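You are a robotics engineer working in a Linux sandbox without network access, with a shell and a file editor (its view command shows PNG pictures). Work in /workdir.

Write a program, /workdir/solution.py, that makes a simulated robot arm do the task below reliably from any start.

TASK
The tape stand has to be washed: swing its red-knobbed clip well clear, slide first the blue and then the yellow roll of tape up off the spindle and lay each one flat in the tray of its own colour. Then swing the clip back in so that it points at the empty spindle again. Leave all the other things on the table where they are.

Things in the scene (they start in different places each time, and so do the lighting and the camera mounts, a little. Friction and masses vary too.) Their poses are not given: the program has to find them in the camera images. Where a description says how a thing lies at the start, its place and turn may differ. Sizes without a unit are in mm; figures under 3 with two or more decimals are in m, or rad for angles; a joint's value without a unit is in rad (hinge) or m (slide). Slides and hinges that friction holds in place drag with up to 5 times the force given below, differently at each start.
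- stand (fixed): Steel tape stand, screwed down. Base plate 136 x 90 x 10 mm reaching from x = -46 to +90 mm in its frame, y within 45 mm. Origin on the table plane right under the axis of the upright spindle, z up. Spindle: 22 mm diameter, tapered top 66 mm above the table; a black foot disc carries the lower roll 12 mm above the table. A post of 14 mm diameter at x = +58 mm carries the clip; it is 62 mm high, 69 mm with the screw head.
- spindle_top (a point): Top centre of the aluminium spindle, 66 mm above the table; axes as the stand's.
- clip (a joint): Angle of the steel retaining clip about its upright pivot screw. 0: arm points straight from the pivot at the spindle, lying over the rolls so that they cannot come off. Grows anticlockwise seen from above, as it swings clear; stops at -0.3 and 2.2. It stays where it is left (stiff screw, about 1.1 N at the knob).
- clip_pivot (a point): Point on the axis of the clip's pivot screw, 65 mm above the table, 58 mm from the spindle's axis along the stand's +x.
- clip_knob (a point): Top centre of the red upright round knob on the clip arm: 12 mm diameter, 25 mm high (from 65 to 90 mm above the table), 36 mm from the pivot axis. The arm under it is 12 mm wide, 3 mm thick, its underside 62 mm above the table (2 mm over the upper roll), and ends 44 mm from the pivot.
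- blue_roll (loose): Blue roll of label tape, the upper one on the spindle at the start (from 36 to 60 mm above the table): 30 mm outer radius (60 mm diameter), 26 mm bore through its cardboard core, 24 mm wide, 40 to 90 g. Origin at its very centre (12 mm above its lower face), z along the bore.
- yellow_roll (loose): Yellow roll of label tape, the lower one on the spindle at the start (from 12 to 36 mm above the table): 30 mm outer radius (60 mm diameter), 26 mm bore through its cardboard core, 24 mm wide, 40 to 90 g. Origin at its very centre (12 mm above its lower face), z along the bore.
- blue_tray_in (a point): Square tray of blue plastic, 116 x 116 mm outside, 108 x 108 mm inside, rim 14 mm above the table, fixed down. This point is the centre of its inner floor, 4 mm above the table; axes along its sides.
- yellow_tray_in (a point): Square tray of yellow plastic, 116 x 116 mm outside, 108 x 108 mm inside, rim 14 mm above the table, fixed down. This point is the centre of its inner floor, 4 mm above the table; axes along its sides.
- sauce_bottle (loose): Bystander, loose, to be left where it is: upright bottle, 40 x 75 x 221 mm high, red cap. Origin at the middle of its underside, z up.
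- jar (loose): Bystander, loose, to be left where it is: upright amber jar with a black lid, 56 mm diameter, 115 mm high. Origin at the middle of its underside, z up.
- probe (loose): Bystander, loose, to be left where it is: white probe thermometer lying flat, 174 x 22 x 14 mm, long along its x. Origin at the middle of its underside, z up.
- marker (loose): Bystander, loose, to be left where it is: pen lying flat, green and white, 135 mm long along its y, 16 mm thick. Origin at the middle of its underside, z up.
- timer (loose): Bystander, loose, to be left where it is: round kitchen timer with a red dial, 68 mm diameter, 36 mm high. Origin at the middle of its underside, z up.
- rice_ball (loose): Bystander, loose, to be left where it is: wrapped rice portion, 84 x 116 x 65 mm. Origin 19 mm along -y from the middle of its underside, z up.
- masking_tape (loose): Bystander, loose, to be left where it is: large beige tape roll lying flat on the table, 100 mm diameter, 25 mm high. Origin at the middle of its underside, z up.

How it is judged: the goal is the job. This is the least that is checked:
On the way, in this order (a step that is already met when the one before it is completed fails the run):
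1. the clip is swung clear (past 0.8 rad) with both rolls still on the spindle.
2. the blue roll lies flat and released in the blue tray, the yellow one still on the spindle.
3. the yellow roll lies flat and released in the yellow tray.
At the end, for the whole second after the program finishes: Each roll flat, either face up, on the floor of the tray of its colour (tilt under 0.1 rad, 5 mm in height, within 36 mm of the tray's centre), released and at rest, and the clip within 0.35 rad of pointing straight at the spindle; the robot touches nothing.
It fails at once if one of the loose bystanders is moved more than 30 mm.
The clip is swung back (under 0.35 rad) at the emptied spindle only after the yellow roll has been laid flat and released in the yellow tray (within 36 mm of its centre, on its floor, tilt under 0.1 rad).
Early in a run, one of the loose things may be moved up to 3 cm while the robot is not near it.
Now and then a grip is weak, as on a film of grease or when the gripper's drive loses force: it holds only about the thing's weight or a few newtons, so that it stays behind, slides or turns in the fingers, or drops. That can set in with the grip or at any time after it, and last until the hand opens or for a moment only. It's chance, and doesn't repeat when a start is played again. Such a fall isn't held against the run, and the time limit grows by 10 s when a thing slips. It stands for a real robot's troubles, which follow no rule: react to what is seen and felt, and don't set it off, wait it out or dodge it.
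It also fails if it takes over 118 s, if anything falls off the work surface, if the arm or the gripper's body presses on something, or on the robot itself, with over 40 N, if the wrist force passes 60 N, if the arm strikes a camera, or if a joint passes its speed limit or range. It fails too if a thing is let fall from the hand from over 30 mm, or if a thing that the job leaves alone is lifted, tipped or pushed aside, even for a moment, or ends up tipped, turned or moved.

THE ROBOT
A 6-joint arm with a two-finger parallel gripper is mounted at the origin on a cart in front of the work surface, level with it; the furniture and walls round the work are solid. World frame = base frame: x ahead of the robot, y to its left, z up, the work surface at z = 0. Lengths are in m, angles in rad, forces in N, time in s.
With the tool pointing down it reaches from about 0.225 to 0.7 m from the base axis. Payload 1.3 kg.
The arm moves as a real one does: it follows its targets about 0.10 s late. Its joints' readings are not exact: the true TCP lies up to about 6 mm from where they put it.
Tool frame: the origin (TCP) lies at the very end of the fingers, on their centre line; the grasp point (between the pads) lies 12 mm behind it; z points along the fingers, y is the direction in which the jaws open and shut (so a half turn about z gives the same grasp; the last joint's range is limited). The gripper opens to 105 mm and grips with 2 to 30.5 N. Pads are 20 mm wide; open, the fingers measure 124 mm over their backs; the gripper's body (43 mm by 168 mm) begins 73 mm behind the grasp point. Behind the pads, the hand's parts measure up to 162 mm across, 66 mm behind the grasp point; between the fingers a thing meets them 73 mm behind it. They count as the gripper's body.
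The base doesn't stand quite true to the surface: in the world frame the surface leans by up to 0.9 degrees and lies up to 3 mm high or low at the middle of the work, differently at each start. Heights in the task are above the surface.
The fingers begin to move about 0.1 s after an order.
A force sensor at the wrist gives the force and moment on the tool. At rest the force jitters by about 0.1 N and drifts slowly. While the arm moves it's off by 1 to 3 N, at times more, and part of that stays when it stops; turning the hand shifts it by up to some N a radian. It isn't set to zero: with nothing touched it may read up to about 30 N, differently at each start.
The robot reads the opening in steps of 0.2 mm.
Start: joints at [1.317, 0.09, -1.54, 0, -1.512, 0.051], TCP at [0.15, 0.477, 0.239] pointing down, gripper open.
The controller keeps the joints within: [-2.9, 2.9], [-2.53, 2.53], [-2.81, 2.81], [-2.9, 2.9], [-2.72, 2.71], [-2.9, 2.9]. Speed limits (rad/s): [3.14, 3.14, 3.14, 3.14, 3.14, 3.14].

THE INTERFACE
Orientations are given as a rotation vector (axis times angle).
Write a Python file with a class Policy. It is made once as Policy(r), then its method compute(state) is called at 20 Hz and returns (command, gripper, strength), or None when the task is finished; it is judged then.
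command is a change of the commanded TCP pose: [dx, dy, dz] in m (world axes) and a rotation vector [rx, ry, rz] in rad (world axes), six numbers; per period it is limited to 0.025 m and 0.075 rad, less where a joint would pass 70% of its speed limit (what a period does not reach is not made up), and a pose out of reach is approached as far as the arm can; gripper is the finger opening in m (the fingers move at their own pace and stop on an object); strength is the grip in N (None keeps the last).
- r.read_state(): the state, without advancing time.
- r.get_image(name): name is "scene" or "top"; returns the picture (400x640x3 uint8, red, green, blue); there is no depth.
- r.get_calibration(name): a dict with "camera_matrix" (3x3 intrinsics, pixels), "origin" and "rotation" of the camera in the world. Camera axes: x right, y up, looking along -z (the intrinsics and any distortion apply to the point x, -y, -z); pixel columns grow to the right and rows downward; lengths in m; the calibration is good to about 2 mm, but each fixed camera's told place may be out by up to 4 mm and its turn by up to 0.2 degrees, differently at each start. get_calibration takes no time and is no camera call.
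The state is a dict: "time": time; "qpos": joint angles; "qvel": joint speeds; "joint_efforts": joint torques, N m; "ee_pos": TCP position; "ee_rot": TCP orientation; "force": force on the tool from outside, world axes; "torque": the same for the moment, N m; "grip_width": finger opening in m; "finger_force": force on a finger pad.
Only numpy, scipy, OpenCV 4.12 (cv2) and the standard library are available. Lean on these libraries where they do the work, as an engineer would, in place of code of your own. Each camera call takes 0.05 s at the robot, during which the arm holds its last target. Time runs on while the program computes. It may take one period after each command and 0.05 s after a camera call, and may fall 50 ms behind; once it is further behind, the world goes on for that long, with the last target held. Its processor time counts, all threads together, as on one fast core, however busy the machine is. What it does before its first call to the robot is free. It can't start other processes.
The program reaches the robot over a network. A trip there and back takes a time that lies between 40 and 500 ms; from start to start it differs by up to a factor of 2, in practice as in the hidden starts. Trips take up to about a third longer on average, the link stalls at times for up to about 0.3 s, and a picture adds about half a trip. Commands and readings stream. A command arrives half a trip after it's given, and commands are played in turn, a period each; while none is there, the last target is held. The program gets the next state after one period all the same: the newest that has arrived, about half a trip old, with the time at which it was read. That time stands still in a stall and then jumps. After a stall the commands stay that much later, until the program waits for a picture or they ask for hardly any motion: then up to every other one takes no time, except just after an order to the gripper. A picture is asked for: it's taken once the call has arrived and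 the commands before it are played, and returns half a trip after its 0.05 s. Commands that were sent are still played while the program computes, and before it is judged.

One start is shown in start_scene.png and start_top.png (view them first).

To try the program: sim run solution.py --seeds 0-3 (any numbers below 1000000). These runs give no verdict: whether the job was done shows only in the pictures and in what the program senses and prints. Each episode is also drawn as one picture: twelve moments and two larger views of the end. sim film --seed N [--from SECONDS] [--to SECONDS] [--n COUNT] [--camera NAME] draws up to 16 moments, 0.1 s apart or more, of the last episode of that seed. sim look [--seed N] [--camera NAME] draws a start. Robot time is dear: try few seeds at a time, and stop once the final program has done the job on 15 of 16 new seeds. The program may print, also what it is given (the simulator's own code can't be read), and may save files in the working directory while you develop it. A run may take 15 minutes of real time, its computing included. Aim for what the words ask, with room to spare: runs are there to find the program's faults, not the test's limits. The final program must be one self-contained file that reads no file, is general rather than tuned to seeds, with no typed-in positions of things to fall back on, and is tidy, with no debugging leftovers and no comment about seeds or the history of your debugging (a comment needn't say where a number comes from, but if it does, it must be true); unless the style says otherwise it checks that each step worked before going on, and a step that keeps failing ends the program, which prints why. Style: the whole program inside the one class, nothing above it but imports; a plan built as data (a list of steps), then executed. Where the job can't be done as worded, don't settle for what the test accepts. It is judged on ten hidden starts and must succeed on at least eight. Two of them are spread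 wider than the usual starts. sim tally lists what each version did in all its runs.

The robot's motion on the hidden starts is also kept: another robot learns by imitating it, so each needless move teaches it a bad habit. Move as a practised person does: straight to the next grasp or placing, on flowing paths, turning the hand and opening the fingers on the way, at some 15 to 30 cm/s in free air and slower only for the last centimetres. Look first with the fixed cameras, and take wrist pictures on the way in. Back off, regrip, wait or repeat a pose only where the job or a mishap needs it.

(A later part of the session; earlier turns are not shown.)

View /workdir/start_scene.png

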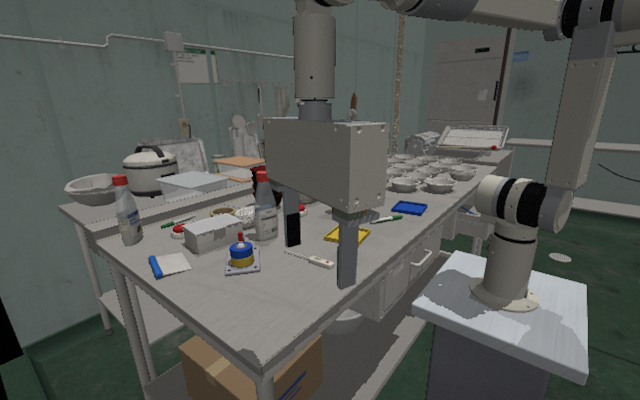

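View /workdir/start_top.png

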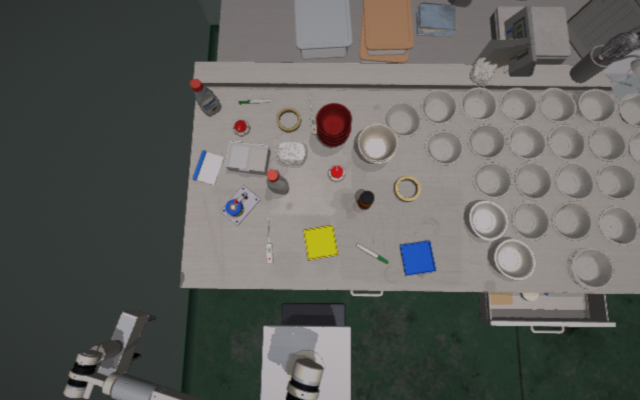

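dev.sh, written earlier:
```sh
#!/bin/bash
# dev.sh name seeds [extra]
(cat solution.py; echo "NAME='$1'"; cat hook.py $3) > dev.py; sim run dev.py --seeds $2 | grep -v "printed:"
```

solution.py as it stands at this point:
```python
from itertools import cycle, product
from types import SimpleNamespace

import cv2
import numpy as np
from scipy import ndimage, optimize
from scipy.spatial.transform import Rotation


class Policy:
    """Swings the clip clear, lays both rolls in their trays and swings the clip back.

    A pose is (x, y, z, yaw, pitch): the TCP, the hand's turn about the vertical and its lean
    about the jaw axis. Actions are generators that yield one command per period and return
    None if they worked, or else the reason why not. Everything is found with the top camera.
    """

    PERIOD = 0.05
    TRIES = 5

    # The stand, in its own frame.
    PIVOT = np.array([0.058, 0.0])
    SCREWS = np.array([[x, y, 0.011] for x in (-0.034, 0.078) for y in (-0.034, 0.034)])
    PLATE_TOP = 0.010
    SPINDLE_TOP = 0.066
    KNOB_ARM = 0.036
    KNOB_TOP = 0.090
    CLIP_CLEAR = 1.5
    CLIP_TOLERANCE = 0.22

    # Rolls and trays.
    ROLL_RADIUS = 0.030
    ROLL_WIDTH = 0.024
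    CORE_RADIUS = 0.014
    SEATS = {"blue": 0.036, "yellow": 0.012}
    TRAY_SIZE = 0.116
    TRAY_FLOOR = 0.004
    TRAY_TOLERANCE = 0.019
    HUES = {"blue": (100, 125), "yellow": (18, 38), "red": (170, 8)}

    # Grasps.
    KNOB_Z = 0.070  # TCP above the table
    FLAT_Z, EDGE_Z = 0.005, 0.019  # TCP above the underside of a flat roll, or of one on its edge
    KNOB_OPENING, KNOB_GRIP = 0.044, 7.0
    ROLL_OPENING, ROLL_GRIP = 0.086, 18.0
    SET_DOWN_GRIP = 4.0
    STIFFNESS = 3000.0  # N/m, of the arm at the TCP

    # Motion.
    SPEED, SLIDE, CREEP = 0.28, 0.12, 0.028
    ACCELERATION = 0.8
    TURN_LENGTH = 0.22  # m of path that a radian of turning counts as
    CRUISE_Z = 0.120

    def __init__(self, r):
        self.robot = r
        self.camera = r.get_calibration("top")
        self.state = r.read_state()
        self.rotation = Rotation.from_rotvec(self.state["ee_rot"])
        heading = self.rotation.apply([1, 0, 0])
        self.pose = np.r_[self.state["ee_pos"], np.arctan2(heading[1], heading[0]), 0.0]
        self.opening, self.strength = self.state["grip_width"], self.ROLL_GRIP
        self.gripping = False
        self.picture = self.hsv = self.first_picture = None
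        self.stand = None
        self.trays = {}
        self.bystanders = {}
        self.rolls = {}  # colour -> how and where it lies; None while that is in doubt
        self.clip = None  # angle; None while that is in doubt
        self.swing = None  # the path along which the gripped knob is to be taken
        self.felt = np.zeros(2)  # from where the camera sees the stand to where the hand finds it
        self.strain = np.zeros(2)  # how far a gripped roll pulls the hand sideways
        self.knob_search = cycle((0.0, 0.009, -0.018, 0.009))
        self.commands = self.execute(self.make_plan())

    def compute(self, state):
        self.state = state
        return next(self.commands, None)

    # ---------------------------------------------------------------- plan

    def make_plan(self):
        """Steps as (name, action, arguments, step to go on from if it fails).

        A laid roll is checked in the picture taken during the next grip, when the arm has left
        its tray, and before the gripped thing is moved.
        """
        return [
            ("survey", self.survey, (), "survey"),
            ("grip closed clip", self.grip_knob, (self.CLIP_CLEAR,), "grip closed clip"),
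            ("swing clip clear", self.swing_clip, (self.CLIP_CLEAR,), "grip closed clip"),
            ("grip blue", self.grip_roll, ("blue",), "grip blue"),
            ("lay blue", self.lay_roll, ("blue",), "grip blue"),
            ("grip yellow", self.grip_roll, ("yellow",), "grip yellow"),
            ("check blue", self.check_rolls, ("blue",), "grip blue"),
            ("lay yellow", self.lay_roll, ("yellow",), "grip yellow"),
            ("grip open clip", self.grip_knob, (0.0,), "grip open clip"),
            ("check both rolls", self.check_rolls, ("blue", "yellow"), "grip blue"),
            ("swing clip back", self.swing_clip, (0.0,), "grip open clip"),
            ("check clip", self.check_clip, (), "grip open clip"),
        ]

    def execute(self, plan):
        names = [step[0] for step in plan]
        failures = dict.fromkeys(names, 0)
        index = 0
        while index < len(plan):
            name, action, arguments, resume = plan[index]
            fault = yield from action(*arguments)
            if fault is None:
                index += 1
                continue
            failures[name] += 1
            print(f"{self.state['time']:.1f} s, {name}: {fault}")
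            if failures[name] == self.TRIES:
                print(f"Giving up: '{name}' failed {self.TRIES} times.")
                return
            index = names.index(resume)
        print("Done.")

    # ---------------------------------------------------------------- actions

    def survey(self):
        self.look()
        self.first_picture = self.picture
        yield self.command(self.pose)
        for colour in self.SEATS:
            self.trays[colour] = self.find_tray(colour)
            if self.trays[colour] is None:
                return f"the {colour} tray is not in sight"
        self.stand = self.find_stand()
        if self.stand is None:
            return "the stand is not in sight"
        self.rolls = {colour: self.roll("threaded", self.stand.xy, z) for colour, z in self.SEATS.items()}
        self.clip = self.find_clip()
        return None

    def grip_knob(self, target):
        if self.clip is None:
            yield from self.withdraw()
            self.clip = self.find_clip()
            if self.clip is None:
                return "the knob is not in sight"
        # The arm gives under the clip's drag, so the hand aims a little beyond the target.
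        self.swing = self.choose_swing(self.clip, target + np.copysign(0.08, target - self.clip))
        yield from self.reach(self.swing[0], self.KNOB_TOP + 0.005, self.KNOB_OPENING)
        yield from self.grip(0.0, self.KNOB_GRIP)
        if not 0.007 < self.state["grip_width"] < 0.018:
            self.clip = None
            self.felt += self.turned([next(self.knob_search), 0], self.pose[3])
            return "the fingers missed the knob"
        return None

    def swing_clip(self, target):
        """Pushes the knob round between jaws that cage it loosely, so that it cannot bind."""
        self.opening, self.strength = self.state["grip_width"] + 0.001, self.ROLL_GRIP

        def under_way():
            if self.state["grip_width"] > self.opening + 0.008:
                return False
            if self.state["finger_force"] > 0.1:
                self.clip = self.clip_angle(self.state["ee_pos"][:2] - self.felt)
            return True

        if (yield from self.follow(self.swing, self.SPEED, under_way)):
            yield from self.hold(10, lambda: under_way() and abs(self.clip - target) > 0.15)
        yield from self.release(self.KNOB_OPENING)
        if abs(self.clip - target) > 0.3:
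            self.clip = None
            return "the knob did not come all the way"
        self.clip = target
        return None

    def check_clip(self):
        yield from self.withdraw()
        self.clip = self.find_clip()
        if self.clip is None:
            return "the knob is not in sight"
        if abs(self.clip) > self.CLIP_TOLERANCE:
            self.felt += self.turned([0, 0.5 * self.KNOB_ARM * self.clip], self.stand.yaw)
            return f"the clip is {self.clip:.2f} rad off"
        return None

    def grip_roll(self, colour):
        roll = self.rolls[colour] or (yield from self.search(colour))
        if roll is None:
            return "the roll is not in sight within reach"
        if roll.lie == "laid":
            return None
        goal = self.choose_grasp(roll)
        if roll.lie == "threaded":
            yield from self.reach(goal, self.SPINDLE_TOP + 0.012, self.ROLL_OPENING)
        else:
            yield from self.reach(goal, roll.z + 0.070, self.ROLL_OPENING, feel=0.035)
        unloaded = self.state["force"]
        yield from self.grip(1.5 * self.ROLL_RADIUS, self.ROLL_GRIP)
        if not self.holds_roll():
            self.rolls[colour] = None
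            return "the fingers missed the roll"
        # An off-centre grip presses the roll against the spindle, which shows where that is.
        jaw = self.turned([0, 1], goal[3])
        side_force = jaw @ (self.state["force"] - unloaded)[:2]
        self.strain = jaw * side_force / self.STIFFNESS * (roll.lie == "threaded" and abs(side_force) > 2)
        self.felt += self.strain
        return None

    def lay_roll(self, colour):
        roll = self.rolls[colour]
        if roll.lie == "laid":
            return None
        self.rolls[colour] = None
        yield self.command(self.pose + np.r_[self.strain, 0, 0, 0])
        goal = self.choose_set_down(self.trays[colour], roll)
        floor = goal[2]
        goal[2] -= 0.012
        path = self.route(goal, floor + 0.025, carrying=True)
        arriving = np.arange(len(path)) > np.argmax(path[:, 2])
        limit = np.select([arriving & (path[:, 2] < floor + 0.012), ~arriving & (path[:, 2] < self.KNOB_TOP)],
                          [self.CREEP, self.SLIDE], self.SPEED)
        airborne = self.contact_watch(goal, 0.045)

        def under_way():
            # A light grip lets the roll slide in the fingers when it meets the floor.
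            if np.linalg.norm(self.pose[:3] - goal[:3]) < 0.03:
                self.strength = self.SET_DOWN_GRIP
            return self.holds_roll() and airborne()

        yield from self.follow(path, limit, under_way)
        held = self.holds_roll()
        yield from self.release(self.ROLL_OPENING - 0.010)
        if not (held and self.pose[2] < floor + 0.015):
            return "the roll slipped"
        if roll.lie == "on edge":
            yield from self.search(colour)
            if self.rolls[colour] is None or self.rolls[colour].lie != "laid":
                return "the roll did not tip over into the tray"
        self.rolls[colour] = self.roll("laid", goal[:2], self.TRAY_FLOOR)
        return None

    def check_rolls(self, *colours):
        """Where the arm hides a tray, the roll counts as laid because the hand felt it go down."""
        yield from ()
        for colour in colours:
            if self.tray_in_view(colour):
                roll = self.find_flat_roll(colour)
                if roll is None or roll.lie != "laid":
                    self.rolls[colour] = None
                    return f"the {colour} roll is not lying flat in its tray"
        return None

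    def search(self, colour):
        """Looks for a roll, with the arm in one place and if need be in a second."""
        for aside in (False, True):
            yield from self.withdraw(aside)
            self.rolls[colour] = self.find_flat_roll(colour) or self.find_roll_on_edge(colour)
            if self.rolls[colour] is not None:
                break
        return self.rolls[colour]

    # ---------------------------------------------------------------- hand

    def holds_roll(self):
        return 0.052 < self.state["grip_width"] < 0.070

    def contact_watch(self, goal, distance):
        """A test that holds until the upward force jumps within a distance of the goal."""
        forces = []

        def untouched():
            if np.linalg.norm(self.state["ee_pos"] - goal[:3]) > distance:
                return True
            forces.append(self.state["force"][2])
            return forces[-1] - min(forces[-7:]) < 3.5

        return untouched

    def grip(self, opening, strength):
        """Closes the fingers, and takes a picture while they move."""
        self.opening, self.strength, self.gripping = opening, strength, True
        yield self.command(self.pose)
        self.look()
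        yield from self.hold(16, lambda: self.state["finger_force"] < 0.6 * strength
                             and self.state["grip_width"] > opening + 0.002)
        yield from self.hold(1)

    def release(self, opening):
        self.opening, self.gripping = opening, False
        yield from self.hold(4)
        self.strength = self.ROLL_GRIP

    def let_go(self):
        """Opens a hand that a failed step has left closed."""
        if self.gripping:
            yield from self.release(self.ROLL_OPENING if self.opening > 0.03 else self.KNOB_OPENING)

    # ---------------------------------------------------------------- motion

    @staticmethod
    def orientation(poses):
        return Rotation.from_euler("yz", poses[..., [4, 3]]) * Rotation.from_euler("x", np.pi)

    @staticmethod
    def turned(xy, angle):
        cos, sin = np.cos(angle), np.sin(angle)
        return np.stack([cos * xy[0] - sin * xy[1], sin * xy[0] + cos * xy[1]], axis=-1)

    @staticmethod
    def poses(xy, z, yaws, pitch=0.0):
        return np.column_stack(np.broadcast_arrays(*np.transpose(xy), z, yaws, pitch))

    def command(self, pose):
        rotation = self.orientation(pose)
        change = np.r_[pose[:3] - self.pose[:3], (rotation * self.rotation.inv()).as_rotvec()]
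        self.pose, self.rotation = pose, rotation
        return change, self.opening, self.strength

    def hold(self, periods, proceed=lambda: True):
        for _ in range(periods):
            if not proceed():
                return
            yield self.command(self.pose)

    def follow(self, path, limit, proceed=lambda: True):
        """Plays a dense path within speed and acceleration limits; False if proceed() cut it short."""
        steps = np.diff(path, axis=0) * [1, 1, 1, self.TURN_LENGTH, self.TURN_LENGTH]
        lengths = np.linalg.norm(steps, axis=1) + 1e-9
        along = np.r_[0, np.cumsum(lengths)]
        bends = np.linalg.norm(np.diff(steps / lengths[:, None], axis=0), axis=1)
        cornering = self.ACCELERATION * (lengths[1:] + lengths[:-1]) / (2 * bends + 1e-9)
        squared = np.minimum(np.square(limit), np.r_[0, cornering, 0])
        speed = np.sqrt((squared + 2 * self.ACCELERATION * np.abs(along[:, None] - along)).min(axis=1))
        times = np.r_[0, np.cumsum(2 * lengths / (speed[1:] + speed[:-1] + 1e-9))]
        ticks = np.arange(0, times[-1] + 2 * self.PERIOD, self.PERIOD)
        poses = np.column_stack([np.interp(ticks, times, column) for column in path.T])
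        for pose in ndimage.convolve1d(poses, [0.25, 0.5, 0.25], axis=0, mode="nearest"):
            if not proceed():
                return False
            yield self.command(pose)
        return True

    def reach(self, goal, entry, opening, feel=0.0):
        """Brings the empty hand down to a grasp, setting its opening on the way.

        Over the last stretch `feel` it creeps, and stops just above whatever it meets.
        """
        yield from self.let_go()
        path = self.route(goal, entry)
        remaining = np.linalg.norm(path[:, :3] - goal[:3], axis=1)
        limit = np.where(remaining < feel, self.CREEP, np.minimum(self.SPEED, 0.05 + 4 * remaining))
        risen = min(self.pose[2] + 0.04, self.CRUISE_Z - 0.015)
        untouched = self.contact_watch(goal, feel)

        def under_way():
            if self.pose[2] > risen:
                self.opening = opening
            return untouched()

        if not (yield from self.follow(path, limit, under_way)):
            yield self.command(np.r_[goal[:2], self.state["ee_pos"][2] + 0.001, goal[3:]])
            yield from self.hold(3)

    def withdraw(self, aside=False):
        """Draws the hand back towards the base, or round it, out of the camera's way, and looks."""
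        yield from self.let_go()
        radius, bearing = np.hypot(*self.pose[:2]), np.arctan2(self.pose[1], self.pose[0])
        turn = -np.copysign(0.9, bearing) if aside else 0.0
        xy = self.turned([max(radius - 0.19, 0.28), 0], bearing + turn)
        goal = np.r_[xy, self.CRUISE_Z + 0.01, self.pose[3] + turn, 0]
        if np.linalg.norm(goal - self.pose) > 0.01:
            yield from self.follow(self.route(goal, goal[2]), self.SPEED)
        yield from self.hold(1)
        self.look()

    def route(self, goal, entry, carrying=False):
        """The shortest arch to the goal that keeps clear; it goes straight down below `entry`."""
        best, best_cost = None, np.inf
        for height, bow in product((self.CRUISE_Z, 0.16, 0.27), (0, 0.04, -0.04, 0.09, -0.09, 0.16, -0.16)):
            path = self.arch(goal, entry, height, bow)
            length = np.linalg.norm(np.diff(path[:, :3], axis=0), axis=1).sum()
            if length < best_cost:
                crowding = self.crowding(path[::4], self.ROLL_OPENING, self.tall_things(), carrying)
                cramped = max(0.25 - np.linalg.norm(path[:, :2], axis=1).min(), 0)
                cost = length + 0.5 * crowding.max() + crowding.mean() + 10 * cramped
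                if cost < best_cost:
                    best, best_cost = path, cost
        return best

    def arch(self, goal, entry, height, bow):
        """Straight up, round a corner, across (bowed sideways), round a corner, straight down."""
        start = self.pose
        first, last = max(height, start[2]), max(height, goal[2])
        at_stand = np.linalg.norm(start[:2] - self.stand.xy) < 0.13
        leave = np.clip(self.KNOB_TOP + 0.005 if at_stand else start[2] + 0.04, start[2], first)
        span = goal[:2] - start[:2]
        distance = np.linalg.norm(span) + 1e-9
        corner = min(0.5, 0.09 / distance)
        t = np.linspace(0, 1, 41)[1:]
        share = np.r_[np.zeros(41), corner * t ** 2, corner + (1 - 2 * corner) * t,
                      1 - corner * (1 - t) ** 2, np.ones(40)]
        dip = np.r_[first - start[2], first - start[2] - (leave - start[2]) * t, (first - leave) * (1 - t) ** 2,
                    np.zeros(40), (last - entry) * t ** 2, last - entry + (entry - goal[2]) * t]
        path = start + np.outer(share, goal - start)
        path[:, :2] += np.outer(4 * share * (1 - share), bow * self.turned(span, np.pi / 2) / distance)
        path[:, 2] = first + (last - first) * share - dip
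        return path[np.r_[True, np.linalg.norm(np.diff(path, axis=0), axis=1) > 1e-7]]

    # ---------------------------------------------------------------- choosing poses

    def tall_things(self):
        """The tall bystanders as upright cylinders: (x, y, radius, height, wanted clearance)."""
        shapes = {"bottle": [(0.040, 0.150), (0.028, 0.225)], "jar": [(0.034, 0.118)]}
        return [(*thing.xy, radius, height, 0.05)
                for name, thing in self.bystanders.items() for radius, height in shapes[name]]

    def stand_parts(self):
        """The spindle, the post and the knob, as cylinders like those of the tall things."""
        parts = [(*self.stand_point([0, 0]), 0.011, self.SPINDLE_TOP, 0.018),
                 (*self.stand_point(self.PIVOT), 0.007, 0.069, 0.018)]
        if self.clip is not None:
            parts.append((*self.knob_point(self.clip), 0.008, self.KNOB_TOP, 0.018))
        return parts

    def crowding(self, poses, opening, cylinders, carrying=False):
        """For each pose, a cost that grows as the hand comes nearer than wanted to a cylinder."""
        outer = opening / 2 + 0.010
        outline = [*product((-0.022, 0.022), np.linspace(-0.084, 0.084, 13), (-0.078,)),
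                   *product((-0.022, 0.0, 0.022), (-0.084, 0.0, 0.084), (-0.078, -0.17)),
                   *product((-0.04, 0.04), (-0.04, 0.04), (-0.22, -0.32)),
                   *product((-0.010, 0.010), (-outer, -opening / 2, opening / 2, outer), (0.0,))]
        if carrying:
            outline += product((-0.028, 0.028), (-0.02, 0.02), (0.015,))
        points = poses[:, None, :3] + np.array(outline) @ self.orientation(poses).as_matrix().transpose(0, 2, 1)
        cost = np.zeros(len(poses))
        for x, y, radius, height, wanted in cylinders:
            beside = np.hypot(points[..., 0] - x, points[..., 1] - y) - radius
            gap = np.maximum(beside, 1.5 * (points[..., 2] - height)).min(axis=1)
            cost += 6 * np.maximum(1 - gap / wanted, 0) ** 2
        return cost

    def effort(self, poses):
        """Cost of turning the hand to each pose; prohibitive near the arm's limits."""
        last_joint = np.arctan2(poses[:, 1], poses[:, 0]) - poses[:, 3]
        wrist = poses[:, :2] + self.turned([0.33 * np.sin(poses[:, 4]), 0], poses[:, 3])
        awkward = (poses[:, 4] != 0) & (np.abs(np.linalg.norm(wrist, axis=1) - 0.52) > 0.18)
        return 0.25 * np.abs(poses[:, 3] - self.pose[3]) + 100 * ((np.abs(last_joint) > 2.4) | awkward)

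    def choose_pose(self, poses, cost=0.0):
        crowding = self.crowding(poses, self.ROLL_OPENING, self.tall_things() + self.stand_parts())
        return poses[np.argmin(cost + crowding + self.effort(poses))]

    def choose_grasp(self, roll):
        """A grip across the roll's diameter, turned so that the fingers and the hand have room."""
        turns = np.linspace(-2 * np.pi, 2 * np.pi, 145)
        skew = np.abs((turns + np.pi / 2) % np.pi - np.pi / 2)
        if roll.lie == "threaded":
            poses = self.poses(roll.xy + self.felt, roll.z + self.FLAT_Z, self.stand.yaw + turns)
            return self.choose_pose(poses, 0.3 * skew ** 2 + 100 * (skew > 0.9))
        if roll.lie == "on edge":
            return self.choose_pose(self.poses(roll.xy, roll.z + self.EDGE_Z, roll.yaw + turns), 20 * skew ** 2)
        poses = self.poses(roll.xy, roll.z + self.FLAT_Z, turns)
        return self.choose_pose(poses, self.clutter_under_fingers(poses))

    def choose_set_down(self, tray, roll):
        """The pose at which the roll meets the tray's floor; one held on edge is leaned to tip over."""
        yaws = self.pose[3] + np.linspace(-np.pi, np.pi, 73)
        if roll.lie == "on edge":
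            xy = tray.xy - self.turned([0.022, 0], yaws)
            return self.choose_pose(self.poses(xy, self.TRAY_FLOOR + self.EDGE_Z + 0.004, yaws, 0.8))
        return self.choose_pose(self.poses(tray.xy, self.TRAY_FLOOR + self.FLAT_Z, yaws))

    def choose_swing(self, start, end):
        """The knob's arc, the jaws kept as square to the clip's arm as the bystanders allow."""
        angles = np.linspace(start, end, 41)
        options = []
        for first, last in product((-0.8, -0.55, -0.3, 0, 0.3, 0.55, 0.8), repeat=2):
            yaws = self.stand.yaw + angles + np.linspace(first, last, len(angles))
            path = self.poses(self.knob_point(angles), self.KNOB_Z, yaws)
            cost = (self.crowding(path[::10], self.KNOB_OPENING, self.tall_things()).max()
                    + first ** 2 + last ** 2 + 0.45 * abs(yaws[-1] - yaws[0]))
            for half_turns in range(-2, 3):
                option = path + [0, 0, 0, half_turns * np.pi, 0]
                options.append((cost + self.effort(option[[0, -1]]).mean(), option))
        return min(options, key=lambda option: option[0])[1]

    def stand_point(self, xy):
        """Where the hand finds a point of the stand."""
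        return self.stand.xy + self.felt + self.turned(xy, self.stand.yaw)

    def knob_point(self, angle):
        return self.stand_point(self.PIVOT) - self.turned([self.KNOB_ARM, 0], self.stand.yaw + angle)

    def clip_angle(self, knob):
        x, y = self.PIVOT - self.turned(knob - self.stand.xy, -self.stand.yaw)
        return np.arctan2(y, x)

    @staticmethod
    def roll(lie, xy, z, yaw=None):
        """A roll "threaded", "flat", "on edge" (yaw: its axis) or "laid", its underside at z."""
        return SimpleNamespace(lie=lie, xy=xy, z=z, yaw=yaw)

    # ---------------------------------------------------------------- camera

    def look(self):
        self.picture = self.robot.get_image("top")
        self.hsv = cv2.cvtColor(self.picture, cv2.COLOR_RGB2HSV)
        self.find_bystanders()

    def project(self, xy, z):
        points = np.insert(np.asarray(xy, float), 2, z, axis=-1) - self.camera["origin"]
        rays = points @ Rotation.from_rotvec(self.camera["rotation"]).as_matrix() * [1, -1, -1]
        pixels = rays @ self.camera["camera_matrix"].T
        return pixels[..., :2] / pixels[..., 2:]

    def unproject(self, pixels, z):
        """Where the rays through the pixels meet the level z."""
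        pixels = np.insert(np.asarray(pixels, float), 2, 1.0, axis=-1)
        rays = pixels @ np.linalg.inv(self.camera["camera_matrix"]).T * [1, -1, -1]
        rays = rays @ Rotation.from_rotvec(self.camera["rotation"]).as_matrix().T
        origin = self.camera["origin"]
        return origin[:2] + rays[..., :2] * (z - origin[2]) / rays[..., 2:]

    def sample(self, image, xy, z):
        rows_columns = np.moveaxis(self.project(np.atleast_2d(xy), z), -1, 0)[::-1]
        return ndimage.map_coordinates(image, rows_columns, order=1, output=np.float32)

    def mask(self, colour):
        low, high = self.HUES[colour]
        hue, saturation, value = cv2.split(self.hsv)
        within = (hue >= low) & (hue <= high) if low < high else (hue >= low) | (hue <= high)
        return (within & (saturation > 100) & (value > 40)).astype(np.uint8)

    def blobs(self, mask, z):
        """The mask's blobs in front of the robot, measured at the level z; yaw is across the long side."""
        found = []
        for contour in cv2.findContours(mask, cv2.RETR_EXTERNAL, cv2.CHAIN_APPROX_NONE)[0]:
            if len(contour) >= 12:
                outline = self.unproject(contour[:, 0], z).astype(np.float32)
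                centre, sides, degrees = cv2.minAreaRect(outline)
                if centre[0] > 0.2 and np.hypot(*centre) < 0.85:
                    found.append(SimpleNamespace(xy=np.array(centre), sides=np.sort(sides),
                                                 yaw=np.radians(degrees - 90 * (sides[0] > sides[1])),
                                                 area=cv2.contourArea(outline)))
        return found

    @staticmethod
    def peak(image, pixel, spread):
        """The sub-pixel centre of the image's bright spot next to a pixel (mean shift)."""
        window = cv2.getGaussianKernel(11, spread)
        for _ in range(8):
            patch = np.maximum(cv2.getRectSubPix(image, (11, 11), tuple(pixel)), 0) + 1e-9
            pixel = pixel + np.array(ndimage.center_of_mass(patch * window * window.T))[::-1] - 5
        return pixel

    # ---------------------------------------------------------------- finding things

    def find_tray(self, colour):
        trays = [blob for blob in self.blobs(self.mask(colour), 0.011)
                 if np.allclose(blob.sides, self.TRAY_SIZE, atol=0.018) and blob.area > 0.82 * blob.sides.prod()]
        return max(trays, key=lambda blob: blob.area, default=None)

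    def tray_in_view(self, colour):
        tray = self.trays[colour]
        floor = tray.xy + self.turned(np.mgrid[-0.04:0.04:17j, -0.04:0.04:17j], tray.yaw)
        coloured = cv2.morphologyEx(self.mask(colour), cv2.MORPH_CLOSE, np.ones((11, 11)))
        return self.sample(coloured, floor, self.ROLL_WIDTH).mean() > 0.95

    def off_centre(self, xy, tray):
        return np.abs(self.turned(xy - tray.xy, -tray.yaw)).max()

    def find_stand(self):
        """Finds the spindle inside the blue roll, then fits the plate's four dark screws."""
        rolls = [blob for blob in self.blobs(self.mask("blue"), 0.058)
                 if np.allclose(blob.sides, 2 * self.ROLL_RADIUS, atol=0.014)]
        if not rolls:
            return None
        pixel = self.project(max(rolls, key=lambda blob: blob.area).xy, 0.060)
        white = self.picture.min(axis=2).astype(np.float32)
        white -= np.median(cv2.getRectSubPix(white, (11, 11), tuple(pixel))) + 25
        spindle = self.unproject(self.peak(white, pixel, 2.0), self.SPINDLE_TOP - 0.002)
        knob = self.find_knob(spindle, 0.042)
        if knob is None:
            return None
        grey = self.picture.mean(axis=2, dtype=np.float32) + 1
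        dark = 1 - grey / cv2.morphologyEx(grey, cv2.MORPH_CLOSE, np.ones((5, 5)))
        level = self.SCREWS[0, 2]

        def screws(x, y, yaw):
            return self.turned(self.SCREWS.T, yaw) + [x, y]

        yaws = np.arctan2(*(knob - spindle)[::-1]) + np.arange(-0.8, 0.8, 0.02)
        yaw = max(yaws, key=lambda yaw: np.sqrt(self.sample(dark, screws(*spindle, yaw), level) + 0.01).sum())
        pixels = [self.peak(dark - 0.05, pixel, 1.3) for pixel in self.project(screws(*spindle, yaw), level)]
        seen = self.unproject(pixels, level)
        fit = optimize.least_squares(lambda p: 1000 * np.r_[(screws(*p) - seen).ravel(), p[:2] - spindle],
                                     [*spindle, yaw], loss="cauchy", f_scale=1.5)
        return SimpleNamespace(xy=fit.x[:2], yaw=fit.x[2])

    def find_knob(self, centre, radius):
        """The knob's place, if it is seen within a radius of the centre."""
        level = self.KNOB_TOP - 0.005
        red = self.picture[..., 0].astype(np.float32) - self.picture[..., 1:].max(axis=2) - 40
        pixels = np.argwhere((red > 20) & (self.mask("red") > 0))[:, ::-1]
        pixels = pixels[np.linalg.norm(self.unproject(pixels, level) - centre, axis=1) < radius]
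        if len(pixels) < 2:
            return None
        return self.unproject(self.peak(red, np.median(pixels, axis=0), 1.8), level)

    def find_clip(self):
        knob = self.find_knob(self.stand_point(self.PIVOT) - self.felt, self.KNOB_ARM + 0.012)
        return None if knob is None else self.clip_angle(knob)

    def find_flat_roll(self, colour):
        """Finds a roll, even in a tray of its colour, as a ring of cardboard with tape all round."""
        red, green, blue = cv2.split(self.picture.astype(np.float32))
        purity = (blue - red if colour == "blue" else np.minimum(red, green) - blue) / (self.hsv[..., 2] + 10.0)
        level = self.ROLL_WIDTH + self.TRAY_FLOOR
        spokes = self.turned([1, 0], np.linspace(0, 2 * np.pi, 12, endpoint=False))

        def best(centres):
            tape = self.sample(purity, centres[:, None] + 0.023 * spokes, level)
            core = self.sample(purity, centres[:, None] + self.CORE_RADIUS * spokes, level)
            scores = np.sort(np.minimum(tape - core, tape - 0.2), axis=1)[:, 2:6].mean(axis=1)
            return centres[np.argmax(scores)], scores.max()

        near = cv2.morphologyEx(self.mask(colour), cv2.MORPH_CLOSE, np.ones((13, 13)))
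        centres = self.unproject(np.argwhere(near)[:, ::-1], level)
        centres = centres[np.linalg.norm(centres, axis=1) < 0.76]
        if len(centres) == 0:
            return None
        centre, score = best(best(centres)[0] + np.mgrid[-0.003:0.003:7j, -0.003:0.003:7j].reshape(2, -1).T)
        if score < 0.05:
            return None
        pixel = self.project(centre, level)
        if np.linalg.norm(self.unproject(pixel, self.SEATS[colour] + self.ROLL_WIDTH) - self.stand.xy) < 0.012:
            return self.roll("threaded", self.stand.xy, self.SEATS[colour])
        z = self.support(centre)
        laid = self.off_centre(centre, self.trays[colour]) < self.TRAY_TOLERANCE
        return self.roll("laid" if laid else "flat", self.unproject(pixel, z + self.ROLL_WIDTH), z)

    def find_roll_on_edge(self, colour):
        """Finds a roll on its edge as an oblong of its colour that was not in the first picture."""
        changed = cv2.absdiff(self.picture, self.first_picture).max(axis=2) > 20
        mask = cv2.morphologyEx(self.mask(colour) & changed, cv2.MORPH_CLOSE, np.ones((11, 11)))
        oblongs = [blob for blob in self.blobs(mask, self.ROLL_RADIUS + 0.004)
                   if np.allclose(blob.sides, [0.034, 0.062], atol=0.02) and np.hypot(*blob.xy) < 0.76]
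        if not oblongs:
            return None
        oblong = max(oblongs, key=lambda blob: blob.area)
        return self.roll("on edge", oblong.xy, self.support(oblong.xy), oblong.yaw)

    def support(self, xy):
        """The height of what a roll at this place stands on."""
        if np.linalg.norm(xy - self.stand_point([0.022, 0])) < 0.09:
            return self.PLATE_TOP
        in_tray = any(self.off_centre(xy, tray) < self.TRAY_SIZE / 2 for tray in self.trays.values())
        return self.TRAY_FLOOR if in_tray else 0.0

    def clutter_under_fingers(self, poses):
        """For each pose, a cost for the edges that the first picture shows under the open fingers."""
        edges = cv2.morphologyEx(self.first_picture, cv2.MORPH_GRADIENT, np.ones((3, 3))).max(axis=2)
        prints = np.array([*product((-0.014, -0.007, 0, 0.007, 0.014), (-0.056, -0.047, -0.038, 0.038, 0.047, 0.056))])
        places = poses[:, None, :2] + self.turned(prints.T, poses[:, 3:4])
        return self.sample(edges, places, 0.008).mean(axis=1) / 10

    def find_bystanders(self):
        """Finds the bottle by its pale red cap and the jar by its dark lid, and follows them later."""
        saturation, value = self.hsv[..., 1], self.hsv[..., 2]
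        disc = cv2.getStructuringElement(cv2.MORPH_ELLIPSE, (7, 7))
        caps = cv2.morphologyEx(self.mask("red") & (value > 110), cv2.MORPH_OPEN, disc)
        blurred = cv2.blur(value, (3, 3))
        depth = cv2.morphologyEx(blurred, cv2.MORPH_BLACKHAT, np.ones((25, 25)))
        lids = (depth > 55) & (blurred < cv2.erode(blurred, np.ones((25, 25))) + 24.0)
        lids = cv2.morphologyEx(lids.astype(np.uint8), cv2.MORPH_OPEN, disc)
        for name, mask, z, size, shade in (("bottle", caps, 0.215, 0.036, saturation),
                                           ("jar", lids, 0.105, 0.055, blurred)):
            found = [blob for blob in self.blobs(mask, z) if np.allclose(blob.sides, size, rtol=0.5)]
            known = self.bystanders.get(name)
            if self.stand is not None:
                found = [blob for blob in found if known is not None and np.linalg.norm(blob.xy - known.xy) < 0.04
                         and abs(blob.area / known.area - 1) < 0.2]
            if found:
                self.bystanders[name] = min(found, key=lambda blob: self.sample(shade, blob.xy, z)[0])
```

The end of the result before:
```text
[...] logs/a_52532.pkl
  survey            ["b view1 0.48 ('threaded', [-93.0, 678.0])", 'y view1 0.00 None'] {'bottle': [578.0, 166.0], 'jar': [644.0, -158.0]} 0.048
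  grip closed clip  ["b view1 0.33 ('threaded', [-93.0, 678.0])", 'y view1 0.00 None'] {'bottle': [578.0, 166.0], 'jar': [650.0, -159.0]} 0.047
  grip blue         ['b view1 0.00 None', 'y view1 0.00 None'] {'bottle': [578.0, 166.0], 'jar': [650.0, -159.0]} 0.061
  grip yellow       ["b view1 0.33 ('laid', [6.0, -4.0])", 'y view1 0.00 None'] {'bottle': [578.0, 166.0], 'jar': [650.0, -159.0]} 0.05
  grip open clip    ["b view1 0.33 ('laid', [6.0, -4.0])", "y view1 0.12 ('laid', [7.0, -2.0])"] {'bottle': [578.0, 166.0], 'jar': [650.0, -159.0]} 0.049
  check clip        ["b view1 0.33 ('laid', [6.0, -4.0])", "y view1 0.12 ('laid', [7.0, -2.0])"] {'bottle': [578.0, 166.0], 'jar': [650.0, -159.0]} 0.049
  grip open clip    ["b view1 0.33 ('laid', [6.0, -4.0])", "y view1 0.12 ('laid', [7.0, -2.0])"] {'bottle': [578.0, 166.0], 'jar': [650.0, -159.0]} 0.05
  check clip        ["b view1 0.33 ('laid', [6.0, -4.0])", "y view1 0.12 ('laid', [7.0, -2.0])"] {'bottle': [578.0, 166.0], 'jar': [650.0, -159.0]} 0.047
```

```bash
cd /workdir; sed -i 's/if score < 0.05/if score < 0.04/' solution.py; sed -i 's/score < 0.05/score < 0.04/g' offroll.py; ./dev.sh b 0,3,4,5
```

```text
seed 0: ran (32.31 s)
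  peaks (forces smoothed over 0.04 s; joint_speed as a share of its limit): {'wrist_N': 11.72, 'joint_speed': 0.43}
    Done.
    id 47770 felt [0. 0.] clip 0.15352242557440082
seed 3: ran (30.05 s)
  peaks (forces smoothed over 0.04 s; joint_speed as a share of its limit): {'wrist_N': 10.67, 'joint_speed': 0.42}
    Done.
    id 52532 felt [-2.6  1.3] clip -0.013798485557973573
seed 4: ran (25.03 s)
  peaks (forces smoothed over 0.04 s; joint_speed as a share of its limit): {'wrist_N': 24.2, 'joint_speed': 0.41}
    Done.
    id 51758 felt [0. 0.] clip -0.04332983264467799
seed 5: ran (29.67 s)
  peaks (forces smoothed over 0.04 s; joint_speed as a share of its limit): {'wrist_N': 8.75, 'joint_speed': 0.42}
    Done.
    id 50074 felt [0. 0.] clip -0.02099502371671528
seed 0 drawn, picture: /workdir/pics/film_41_0.png
seed 3 drawn, picture: /workdir/pics/film_41_3.png
seed 4 drawn, picture: /workdir/pics/film_41_4.png
seed 5 drawn, picture: /workdir/pics/film_41_5.png
4 run
```

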